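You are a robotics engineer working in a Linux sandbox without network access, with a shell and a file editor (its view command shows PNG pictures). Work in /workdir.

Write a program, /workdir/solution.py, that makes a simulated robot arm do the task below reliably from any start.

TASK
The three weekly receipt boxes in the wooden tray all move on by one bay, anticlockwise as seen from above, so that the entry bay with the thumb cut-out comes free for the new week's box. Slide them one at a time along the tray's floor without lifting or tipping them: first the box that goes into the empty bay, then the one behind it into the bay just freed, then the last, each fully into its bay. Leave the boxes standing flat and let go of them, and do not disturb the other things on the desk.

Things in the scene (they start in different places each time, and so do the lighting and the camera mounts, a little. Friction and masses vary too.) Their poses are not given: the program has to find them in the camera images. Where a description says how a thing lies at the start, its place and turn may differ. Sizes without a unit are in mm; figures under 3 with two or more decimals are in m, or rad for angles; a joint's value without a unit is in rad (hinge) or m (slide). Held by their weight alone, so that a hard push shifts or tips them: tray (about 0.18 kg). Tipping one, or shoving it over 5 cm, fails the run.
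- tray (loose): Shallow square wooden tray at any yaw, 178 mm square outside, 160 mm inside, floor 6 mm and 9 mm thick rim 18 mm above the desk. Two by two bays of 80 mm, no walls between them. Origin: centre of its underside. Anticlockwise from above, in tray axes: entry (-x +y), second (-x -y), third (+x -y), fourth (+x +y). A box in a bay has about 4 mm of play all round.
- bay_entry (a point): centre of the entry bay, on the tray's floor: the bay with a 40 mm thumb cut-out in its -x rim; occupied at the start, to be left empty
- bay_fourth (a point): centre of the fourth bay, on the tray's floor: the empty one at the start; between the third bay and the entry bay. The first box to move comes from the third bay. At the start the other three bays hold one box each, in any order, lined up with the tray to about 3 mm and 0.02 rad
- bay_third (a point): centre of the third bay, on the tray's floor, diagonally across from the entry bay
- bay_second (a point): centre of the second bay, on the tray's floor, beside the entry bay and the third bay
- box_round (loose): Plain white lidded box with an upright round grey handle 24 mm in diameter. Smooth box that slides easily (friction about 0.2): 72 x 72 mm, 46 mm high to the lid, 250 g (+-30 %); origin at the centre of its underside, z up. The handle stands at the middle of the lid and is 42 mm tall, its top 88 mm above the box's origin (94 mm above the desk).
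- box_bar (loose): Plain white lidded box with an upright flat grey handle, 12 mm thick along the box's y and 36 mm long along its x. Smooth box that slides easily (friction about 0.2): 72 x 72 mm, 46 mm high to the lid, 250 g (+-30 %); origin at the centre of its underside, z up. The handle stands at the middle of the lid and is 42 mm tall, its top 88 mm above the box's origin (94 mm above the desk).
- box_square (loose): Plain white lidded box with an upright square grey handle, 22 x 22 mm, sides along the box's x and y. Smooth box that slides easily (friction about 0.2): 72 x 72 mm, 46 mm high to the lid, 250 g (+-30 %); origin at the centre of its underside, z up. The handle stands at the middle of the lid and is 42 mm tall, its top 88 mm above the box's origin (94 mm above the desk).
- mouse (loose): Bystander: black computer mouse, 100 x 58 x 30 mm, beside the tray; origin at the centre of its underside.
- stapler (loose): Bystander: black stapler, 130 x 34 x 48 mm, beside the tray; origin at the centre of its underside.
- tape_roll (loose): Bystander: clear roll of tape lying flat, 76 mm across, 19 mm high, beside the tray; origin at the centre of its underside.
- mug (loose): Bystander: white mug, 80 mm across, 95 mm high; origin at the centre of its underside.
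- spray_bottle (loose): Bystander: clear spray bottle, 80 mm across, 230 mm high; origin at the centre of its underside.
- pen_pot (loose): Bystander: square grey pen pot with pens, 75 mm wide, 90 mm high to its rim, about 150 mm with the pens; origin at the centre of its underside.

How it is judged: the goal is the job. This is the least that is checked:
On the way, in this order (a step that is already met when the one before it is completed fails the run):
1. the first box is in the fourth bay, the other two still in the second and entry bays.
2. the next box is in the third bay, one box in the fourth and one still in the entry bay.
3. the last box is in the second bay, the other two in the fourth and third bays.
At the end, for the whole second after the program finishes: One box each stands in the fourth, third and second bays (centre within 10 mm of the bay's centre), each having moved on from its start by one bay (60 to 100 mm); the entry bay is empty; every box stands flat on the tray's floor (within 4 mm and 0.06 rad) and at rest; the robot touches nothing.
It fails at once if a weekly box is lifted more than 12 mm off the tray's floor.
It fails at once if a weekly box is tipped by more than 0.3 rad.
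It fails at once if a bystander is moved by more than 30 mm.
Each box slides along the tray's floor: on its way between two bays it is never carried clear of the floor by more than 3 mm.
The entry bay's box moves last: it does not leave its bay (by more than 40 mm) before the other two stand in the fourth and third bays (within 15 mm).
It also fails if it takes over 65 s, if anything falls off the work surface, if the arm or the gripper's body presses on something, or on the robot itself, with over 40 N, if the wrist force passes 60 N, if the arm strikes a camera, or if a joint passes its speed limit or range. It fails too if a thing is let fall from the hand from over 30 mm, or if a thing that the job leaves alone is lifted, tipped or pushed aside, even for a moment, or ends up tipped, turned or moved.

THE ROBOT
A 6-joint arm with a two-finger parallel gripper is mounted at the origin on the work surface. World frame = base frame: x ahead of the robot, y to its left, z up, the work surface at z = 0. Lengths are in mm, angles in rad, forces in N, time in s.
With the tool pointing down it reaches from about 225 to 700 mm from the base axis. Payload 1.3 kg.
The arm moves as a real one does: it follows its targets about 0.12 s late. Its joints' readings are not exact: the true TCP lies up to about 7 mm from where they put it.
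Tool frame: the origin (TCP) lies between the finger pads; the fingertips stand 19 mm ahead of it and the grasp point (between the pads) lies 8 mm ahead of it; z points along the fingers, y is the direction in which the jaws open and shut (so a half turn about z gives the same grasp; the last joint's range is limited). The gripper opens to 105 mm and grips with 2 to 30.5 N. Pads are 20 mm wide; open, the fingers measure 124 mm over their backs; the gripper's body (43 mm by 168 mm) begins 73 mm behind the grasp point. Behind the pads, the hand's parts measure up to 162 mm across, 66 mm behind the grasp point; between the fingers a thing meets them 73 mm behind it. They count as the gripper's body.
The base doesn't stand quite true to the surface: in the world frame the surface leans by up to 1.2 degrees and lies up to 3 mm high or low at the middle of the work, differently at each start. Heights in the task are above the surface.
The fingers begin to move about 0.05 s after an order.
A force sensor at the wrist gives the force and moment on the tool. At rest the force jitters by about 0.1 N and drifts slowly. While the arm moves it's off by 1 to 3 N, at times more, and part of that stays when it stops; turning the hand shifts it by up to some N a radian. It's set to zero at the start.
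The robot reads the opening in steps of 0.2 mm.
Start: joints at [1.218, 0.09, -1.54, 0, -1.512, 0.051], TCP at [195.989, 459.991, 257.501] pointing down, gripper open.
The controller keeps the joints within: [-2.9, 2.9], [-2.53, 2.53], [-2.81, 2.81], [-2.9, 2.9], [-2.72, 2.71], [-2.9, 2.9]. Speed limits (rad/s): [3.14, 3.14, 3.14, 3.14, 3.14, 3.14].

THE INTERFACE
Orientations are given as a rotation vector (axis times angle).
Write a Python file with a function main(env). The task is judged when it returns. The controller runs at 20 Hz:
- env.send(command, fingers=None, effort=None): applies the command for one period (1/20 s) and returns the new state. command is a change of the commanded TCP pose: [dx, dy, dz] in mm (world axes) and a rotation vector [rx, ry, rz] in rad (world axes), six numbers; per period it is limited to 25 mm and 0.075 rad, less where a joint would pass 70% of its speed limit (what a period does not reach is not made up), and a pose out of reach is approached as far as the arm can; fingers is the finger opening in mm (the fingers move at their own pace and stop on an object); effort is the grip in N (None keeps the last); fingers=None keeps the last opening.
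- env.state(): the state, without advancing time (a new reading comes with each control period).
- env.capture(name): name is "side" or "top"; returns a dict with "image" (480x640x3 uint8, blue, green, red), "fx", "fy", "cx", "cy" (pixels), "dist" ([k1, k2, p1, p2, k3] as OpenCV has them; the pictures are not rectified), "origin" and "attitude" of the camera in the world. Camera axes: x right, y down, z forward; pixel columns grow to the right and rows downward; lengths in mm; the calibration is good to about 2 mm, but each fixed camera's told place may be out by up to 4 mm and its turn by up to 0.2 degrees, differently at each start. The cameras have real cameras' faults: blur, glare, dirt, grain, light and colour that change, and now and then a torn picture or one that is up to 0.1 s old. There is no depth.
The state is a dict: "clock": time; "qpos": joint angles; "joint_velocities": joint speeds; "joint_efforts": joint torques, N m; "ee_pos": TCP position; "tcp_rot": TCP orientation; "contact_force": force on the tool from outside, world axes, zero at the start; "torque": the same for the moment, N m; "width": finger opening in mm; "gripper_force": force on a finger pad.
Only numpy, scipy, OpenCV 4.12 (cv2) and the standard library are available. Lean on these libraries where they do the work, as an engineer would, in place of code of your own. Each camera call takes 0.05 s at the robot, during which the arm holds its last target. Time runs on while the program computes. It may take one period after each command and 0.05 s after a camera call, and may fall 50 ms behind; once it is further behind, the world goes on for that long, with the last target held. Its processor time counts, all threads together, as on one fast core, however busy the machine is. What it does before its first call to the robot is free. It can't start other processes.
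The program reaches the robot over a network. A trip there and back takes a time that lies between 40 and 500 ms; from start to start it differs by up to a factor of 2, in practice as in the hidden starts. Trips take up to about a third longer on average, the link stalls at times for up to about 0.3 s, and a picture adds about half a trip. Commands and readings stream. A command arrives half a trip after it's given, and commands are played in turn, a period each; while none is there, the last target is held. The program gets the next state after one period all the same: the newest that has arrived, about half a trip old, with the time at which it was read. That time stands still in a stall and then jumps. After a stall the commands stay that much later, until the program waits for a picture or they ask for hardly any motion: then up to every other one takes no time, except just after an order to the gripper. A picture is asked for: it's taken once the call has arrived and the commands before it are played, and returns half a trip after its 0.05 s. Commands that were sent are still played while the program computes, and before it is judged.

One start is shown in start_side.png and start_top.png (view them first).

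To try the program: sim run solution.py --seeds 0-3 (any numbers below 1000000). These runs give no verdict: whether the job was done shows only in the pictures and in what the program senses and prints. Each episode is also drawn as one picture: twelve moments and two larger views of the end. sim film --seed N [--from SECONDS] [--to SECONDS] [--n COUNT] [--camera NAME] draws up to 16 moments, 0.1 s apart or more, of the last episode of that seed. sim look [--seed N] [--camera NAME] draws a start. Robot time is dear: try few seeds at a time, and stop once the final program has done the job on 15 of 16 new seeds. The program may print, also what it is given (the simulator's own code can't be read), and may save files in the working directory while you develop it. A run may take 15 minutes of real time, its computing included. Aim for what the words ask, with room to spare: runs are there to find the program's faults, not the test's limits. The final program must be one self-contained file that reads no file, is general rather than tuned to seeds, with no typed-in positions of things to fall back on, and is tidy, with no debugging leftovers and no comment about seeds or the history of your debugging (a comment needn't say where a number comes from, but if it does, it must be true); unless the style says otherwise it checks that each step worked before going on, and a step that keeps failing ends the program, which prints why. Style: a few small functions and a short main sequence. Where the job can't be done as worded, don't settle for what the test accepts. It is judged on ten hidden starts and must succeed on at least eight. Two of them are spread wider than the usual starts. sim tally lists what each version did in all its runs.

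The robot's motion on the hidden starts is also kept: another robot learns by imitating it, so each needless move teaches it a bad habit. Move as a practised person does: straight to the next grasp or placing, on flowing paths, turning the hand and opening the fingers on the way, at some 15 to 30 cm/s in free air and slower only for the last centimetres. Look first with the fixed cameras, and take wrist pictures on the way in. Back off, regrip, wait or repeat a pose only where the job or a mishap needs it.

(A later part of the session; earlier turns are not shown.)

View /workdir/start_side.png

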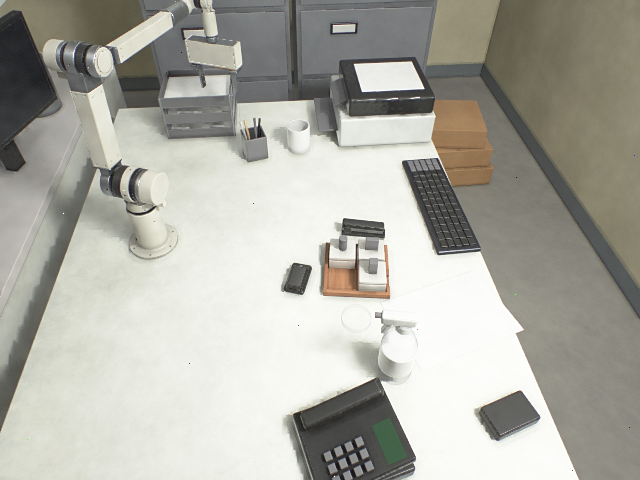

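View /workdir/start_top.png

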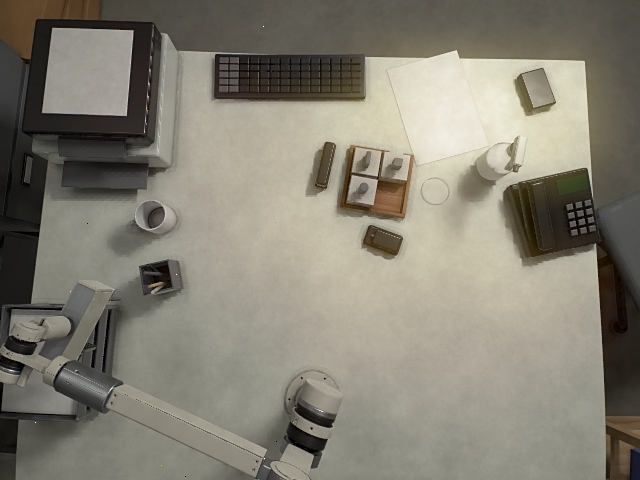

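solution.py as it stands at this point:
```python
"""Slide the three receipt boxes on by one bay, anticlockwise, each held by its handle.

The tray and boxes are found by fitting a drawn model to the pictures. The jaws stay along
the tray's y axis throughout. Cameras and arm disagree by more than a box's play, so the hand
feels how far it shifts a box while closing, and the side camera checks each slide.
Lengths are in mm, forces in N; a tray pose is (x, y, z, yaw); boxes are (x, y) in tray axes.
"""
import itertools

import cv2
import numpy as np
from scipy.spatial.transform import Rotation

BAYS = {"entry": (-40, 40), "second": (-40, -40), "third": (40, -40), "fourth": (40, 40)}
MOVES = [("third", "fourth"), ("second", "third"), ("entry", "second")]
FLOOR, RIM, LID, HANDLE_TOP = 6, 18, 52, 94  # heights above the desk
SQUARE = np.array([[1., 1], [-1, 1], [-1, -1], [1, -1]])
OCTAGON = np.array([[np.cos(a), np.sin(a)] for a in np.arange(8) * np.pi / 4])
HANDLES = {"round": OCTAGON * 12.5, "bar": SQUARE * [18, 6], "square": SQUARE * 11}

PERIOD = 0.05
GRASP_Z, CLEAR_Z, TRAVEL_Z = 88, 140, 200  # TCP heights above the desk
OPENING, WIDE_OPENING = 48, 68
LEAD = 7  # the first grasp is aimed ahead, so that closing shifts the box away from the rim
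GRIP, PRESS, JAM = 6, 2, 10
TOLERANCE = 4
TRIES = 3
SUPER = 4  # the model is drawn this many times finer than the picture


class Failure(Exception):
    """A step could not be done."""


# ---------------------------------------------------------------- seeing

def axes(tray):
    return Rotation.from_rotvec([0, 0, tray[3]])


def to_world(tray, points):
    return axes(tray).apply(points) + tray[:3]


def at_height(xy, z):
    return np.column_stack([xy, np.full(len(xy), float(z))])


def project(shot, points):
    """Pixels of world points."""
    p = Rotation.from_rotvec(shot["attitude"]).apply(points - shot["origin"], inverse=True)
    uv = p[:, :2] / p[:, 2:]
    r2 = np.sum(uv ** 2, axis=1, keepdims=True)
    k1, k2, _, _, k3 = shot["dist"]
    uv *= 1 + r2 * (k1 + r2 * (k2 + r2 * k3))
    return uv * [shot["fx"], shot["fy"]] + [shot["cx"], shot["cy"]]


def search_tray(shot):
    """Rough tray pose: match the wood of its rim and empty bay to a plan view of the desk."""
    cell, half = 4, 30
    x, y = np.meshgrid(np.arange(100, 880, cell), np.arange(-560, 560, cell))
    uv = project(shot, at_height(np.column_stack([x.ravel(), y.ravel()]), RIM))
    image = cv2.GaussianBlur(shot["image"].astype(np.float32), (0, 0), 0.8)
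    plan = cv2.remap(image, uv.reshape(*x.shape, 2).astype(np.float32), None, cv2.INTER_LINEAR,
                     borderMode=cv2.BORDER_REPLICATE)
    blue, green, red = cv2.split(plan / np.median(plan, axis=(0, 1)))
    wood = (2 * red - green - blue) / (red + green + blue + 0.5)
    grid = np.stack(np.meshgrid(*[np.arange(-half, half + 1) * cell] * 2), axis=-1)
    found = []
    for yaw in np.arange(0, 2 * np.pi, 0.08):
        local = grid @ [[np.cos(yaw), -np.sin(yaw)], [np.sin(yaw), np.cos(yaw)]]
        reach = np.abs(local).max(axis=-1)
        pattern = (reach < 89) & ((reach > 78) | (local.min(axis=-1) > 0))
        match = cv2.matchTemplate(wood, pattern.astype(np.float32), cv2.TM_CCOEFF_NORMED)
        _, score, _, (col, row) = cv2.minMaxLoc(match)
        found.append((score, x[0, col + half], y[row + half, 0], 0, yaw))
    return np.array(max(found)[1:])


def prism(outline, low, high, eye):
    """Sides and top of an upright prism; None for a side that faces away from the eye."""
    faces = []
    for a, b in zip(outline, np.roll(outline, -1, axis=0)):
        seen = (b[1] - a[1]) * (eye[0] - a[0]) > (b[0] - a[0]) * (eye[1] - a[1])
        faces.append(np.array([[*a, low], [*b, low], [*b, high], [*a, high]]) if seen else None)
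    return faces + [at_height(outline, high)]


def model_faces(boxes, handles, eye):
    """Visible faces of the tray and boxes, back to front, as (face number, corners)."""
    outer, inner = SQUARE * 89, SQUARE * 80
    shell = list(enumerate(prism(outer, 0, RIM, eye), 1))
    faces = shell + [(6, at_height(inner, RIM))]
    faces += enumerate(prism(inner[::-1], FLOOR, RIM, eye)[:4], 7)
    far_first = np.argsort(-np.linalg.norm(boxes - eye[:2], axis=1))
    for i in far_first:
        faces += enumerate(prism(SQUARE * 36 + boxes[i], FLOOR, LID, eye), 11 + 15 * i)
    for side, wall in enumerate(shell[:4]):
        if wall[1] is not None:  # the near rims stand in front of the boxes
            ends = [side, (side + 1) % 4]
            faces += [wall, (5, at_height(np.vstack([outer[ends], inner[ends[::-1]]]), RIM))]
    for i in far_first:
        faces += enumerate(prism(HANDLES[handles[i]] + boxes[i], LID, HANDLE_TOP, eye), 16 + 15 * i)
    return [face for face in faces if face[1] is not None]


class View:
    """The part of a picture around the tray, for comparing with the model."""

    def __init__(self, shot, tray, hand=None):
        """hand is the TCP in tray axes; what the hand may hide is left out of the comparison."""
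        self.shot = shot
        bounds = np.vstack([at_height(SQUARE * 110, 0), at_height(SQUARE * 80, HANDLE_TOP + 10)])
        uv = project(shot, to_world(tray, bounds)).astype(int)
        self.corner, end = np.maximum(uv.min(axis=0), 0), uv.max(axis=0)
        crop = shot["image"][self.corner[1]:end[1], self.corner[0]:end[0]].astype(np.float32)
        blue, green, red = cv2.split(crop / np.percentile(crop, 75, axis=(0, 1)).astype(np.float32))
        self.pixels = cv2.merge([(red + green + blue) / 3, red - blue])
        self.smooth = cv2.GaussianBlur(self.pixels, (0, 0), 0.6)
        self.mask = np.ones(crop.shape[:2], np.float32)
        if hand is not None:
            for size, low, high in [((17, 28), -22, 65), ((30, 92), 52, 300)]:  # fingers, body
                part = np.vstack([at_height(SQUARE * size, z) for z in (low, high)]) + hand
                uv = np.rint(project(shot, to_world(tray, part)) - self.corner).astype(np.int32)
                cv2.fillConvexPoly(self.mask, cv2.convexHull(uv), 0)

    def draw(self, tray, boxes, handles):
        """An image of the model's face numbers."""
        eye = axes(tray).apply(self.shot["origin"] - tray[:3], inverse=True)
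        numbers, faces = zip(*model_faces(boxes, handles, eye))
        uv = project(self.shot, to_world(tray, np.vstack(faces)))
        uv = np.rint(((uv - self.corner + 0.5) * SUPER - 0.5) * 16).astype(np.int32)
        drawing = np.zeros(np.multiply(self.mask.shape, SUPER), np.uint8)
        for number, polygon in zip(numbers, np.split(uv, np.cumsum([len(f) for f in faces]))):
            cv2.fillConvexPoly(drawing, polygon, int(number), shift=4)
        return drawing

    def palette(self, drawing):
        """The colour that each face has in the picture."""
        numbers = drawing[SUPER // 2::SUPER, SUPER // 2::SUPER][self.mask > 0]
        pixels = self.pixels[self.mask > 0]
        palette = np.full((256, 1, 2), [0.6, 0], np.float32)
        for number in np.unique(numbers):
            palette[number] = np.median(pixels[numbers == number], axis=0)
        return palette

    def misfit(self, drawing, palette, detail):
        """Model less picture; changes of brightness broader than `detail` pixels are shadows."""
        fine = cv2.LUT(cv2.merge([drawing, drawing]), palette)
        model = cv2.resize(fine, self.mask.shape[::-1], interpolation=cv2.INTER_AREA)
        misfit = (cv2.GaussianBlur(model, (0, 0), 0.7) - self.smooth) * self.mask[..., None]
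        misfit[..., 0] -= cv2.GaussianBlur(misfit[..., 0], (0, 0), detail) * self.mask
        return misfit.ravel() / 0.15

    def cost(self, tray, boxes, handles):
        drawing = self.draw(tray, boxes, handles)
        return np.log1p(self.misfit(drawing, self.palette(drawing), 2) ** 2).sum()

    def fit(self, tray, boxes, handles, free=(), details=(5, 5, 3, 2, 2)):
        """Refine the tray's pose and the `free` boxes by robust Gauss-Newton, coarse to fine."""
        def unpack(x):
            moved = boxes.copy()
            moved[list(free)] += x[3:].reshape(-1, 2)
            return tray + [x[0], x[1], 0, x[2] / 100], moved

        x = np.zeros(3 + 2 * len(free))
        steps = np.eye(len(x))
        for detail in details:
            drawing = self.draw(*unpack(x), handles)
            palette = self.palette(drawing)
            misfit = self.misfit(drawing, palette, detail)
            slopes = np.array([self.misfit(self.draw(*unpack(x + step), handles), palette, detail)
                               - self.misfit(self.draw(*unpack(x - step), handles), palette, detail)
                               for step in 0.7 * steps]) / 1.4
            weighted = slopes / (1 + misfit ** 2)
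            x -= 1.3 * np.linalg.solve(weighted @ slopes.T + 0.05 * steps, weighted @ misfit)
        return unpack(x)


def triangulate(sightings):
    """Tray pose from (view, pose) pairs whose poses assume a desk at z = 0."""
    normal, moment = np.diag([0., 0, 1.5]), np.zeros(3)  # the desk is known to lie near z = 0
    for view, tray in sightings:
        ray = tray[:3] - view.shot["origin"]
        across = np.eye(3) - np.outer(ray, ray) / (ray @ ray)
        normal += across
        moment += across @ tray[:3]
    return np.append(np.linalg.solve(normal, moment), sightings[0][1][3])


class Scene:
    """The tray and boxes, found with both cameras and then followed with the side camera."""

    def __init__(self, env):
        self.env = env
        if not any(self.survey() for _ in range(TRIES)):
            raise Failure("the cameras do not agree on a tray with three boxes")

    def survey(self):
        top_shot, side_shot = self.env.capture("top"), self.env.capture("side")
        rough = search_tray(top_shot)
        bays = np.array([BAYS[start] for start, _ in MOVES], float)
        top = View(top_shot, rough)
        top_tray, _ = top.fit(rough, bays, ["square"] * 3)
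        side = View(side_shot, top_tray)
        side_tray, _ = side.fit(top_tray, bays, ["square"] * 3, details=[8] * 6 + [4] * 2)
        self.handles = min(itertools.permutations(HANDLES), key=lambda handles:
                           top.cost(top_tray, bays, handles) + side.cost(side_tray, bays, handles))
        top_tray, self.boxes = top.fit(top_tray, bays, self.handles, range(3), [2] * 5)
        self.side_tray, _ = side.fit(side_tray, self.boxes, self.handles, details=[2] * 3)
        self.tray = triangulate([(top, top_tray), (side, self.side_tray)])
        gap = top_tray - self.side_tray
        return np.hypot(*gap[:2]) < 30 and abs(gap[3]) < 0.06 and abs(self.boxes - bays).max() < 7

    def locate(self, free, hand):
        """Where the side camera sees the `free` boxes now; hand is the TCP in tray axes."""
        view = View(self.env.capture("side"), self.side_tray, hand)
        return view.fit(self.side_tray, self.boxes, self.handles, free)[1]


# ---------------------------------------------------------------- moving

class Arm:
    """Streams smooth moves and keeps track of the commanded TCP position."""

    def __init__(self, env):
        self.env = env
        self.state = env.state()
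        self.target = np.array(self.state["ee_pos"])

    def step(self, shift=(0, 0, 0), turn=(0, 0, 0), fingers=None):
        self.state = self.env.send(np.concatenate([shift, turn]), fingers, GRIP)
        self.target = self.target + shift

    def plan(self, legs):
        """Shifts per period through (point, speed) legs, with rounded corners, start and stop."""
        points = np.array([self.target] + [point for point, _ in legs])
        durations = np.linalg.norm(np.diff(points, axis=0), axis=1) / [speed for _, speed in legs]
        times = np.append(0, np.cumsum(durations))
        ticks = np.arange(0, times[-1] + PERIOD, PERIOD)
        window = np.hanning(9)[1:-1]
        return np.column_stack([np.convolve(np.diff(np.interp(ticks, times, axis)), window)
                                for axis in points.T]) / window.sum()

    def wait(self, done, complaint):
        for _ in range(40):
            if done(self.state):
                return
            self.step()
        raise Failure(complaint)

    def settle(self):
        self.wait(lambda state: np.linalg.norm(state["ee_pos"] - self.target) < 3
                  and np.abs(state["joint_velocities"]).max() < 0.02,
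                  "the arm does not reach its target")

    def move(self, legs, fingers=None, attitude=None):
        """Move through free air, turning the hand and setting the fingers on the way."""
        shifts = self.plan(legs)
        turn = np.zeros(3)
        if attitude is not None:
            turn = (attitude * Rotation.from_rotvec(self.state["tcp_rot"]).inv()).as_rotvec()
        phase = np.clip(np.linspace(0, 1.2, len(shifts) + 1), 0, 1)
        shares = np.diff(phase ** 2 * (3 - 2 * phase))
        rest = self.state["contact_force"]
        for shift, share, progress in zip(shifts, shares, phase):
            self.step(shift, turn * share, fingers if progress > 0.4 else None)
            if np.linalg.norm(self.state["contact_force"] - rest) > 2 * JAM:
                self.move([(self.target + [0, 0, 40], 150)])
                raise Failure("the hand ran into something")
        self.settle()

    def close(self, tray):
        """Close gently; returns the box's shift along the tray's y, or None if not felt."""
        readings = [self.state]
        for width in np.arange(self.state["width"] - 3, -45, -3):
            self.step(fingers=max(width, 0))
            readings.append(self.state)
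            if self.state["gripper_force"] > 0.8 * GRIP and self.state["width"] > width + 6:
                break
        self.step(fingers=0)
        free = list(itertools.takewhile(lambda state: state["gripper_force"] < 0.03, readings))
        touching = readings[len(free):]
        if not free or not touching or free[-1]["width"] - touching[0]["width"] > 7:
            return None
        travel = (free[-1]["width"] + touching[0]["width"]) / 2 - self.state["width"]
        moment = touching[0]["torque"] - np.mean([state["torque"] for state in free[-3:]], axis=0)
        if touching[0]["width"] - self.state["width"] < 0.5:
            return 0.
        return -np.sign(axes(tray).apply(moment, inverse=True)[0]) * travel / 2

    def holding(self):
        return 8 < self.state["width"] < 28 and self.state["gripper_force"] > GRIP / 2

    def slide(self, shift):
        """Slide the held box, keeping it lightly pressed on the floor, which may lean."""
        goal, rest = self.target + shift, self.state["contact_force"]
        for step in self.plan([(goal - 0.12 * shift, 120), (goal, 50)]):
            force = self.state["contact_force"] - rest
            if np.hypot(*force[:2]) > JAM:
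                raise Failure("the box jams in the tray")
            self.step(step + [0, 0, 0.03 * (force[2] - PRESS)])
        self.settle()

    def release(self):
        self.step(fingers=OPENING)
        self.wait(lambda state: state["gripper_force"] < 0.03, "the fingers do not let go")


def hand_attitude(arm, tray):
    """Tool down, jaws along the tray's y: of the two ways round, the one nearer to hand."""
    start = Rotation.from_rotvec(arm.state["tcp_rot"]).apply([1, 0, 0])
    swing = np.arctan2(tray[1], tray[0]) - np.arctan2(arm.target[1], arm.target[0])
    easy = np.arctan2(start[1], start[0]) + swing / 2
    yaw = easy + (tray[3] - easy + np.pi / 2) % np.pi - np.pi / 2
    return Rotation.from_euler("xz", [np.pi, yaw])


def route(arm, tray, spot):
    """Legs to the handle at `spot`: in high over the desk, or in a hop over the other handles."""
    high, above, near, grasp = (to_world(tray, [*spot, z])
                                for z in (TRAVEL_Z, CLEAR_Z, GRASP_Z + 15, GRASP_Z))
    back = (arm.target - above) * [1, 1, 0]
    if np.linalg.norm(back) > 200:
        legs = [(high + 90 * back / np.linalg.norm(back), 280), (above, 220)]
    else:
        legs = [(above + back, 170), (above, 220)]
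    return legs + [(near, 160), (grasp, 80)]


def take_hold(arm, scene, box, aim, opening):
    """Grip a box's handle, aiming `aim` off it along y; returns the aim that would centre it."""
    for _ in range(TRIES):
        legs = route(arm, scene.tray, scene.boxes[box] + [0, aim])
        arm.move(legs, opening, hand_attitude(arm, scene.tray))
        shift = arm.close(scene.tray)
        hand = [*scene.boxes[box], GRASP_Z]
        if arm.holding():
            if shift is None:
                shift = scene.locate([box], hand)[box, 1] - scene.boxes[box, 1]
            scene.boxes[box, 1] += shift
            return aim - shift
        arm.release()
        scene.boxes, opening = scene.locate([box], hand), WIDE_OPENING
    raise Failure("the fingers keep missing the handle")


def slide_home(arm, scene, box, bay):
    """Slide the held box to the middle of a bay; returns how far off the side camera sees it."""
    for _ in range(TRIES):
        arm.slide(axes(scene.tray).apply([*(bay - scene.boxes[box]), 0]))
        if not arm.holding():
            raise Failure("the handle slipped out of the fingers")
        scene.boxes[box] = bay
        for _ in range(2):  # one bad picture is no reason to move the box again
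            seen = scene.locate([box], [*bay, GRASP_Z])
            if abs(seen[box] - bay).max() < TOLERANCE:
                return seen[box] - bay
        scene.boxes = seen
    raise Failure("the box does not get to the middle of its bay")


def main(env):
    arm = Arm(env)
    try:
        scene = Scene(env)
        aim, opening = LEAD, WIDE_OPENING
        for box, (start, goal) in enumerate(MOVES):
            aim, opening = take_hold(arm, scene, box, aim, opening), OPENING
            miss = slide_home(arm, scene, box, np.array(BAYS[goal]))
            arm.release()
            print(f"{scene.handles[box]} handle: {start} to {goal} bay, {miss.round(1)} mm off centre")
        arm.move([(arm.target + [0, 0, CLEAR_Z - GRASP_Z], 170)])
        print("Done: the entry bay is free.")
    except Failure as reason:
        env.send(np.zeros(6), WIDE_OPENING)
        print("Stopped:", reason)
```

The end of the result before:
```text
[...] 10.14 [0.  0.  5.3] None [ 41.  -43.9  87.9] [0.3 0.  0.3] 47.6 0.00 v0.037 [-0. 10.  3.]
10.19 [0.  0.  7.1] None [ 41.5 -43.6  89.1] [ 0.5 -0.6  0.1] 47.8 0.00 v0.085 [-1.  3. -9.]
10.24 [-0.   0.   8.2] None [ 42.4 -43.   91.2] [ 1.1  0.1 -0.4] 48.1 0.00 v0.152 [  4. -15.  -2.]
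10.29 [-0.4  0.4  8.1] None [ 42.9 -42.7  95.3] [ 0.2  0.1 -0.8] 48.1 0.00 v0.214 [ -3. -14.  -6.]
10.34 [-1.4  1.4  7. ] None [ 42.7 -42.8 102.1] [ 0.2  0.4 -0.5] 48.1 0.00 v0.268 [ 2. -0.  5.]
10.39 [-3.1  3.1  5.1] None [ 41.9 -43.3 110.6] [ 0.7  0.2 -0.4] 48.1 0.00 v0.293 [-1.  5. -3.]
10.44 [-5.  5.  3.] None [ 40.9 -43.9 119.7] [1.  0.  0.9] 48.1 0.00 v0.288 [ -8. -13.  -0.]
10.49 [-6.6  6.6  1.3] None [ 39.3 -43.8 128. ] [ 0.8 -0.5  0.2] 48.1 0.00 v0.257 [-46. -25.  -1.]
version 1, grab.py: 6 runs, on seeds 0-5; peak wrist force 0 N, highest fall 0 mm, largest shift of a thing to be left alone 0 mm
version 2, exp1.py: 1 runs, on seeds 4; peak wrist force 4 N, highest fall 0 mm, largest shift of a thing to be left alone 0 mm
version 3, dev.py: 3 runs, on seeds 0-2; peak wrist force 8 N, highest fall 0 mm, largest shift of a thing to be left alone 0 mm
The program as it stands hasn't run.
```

```bash
cd /workdir; python3 - <<'E'
s=open('solution.py').read()
s=s.replace('''self.target) < 3
''','''self.target) < 6
''')
s=s.replace('''        goal, rest = self.target + shift, self.state["contact_force"]
''','''        goal = np.append(self.state["ee_pos"][:2], self.target[2]) + shift
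        rest = self.state["contact_force"]
''')
open('solution.py','w').write(s)
d=open('dbg.txt').read()
d=d.replace("    w=W()","""    sl=Arm.slide
    def sl2(a,sh):
        n=len(log);f0=a.state['contact_force'];p0=a.state['ee_pos'];sl(a,sh);F=np.array([l[2]['contact_force']-f0 for l in log[n:]])
        print('  slide Fz %.1f..%.1f Fxy %.1f'%(F[6:,2].min(),F[:,2].max(),np.hypot(F[:,0],F[:,1]).max()),'err',axes(keep['s'].tray).apply(a.state['ee_pos']-p0-sh,inverse=True))
    Arm.slide=sl2
    w=W()""")
open('dbg.txt','w').write(d)
E
cat solution.py dbg.txt > dev.py && sim run dev.py --seeds 11,15,22,25,27,32
```

```text
seed 11: ran (18.7 s, 0.65 s of it while the program computed)
  peaks (forces smoothed over 0.04 s; joint_speed as a share of its limit): {'wrist_N': 7.56, 'joint_speed': 0.21}
  printed:
    t 0.5667 [515.36  54.83   0.34   3.36] [517.63  56.78   0.     3.37] [-1.44  0.18  0.61 -0.35 -0.3  -2.11]
     t 4.67 aim 7.0 -> -3.3 shift 10.3 w 12.0
      slide Fz 0.0..7.3 Fxy 2.8 err [-0.01 -0.11  0.53]
    bar handle: third to fourth bay, [1.3 3.4] mm off centre
     t 8.71 aim -3.3 -> -3.3 shift 0.0 w 21.9
      slide Fz 0.8..7.0 Fxy 4.1 err [ 0.18 -0.08 -0.55]
    square handle: second to third bay, [ 1.6 -3.3] mm off centre
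     t 12.61 aim -3.3 -> -3.3 shift 0.0 w 23.7
      slide Fz -0.0..7.5 Fxy 2.7 err [ 0.7   0.38 -0.63]
    round handle: entry to second bay, [1.8 1.3] mm off centre
    Done: the entry bay is free.
    final side [1.01 0.95 3.   4.3  2.5  1.29]
    final top [ 0.59 -1.7   2.59  0.11  1.95  0.6 ] tray [1.14 0.09 0.   0.26]
seed 15: ran (18.01 s, 0.7 s of it while the program computed)
  peaks (forces smoothed over 0.04 s; joint_speed as a share of its limit): {'wrist_N': 10.9, 'joint_speed': 0.21}
  printed:
    t 0.5333 [547.83 194.98  -0.43   3.46] [547.31 192.87   0.     3.47] [-0.8  -0.59 -0.35  2.2  -0.75  1.01]
     t 4.13 aim 7.0 -> -1.5 shift 8.5 w 12.2
      slide Fz -0.2..6.2 Fxy 2.0 err [ 0.66  0.07 -1.05]
    bar handle: third to fourth bay, [3.6 3.1] mm off centre
     t 8.11 aim -1.5 -> -3.4 shift 1.9 w 23.7
      slide Fz -0.5..6.2 Fxy 2.5 err [ 0.61  0.11 -0.69]
    round handle: second to third bay, [0.4 0.2] mm off centre
     t 12.08 aim -3.4 -> -1.4 shift -2.0 w 22.2
      slide Fz 2.7..10.0 Fxy 2.7 err [0.71 1.17 0.99]
    square handle: entry to second bay, [1.9 2.4] mm off centre
    Done: the entry bay is free.
    final side [ 4.5   3.89  3.46 -0.49  2.98  1.17]
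    final top [ 4.22  0.3   3.   -0.49  1.24  1.38] tray [ 1.33  0.28  0.   -0.51]
seed 22: ran (20.53 s, 0.88 s of it while the program computed)
  peaks (forces smoothed over 0.04 s; joint_speed as a share of its limit): {'wrist_N': 7.58, 'joint_speed': 0.34}
  printed:
    t 0.6417 [ 542.3  -123.3     0.37    0.95] [ 541.49 -122.2     0.      0.95] [-1.06  0.98 -1.31 -0.42  0.05 -0.44]
     t 5.58 aim 7.0 -> -1.7 shift 8.7 w 12.0
      slide Fz -0.1..6.5 Fxy 3.8 err [-1.2  -2.52  0.13]
    bar handle: third to fourth bay, [-0.5 -0.1] mm off centre
     t 10.06 aim -1.7 -> -1.7 shift 0.0 w 23.7
      slide Fz 0.7..5.4 Fxy 3.5 err [-0.39  0.53 -0.74]
    round handle: second to third bay, [-1.3  1.6] mm off centre
     t 14.16 aim -1.7 -> -1.7 shift 0.0 w 21.9
      slide Fz 1.8..5.9 Fxy 1.9 err [-0.23  0.84 -0.15]
    square handle: entry to second bay, [-1.7  2.4] mm off centre
    Done: the entry bay is free.
    final side [-0.71  1.52 -0.83  2.88 -1.03  1.86]
    final top [-0.38 -1.81 -0.74  0.3  -0.12  0.86] tray [-0.31 -0.05  0.   -0.04]
seed 25: ran (20.37 s, 1.0 s of it while the program computed)
  peaks (forces smoothed over 0.04 s; joint_speed as a share of its limit): {'wrist_N': 7.51, 'joint_speed': 0.35}
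  printed:
    t 0.5667 [ 625.38 -174.64    0.23    5.48] [ 628.43 -173.21    0.      5.46] [-1.73 -1.1  -0.97  0.31 -0.32  0.57]
     t 5.52 aim 7.0 -> 7.0 shift 0.0 w 21.9
      slide Fz -0.1..5.7 Fxy 2.7 err [-0.78  0.18 -1.19]
    square handle: third to fourth bay, [-0.3  3.6] mm off centre
     t 9.57 aim 7.0 -> 7.0 shift 0.0 w 23.7
      slide Fz 2.2..5.1 Fxy 2.3 err [-0.98  0.32 -0.46]
    round handle: second to third bay, [-0.2  1.6] mm off centre
     t 13.68 aim 7.0 -> 7.0 shift 0.0 w 12.0
      slide Fz 4.4..7.7 Fxy 3.1 err [-0.08  3.59  1.09]
      slide Fz 0.9..0.9 Fxy 0.7 err [-0.47  4.36  0.01]
    bar handle: entry to second bay, [-0.   3.4] mm off centre
    Done: the entry bay is free.
    final side [ 0.62 -0.12  0.09  2.15  0.8   2.97]
    final top [-0.77  1.1  -0.81  2.11  0.64  2.57] tray [-0.59 -0.71  0.   -0.59]
seed 27: ran (20.04 s, 0.92 s of it while the program computed)
  peaks (forces smoothed over 0.04 s; joint_speed as a share of its limit): {'wrist_N': 7.26, 'joint_speed': 0.31}
  printed:
    t 0.6167 [ 483.7  -140.21    0.63    5.19] [ 480.17 -138.69    0.      5.19] [ 0.77 -0.96 -1.67 -0.59  0.16 -1.07]
     t 5.27 aim 7.0 -> 5.8 shift 1.2 w 23.9
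      slide Fz 4.8..6.8 Fxy 2.8 err [ 1.37 -2.12  1.27]
    round handle: third to fourth bay, [ 2.1 -1.7] mm off centre
     t 9.47 aim 5.8 -> 4.6 shift 1.2 w 22.4
      slide Fz -0.2..7.8 Fxy 3.0 err [-1.11  0.19 -0.4 ]
    square handle: second to third bay, [ 1.3 -0.2] mm off centre
     t 13.69 aim 4.6 -> 6.0 shift -1.4 w 12.2
      slide Fz -2.1..6.4 Fxy 2.8 err [-1.17 -0.29 -1.03]
    bar handle: entry to second bay, [2.6 0. ] mm off centre
    Done: the entry bay is free.
    final side [ 3.41 -1.79  1.88 -0.62  2.8  -0.66]
    final top [ 3.21 -1.36  0.03 -0.25 -0.47  0.42] tray [-0.92  0.49  0.    0.16]
seed 32: ran (18.38 s, 0.68 s of it while the program computed)
  peaks (forces smoothed over 0.04 s; joint_speed as a share of its limit): {'wrist_N': 6.72, 'joint_speed': 0.38}
  printed:
    t 0.55 [536.12 137.91   0.24   5.19] [537.24 139.25   0.     5.19] [-0.92  0.04  0.61 -2.05 -0.67  0.42]
     t 4.40 aim 7.0 -> 1.4 shift 5.6 w 22.2
      slide Fz 3.4..6.0 Fxy 2.7 err [ 1.88 -1.13  0.63]
    square handle: third to fourth bay, [3.6 0.4] mm off centre
     t 8.40 aim 1.4 -> 1.4 shift 0.0 w 23.7
      slide Fz 2.7..5.4 Fxy 3.1 err [-1.03  0.27  0.32]
    round handle: second to third bay, [ 0.3 -0.1] mm off centre
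     t 12.38 aim 1.4 -> 1.4 shift 0.0 w 12.2
      slide Fz -0.6..6.1 Fxy 3.7 err [-1.    0.07 -0.78]
    bar handle: entry to second bay, [-0.8  0.1] mm off centre
    Done: the entry bay is free.
    final side [ 4.22  0.26  0.63 -0.01  0.57  0.12]
    final top [ 3.81  0.03 -0.97  1.63  0.31  0.82] tray [-1.1   0.51  0.    0.08]
seed 11 drawn, picture: /workdir/pics/film_16_11.png
seed 15 drawn, picture: /workdir/pics/film_16_15.png
seed 22 drawn, picture: /workdir/pics/film_16_22.png
seed 25 drawn, picture: /workdir/pics/film_16_25.png
seed 27 drawn, picture: /workdir/pics/film_16_27.png
seed 32 drawn, picture: /workdir/pics/film_16_32.png
6 run
```

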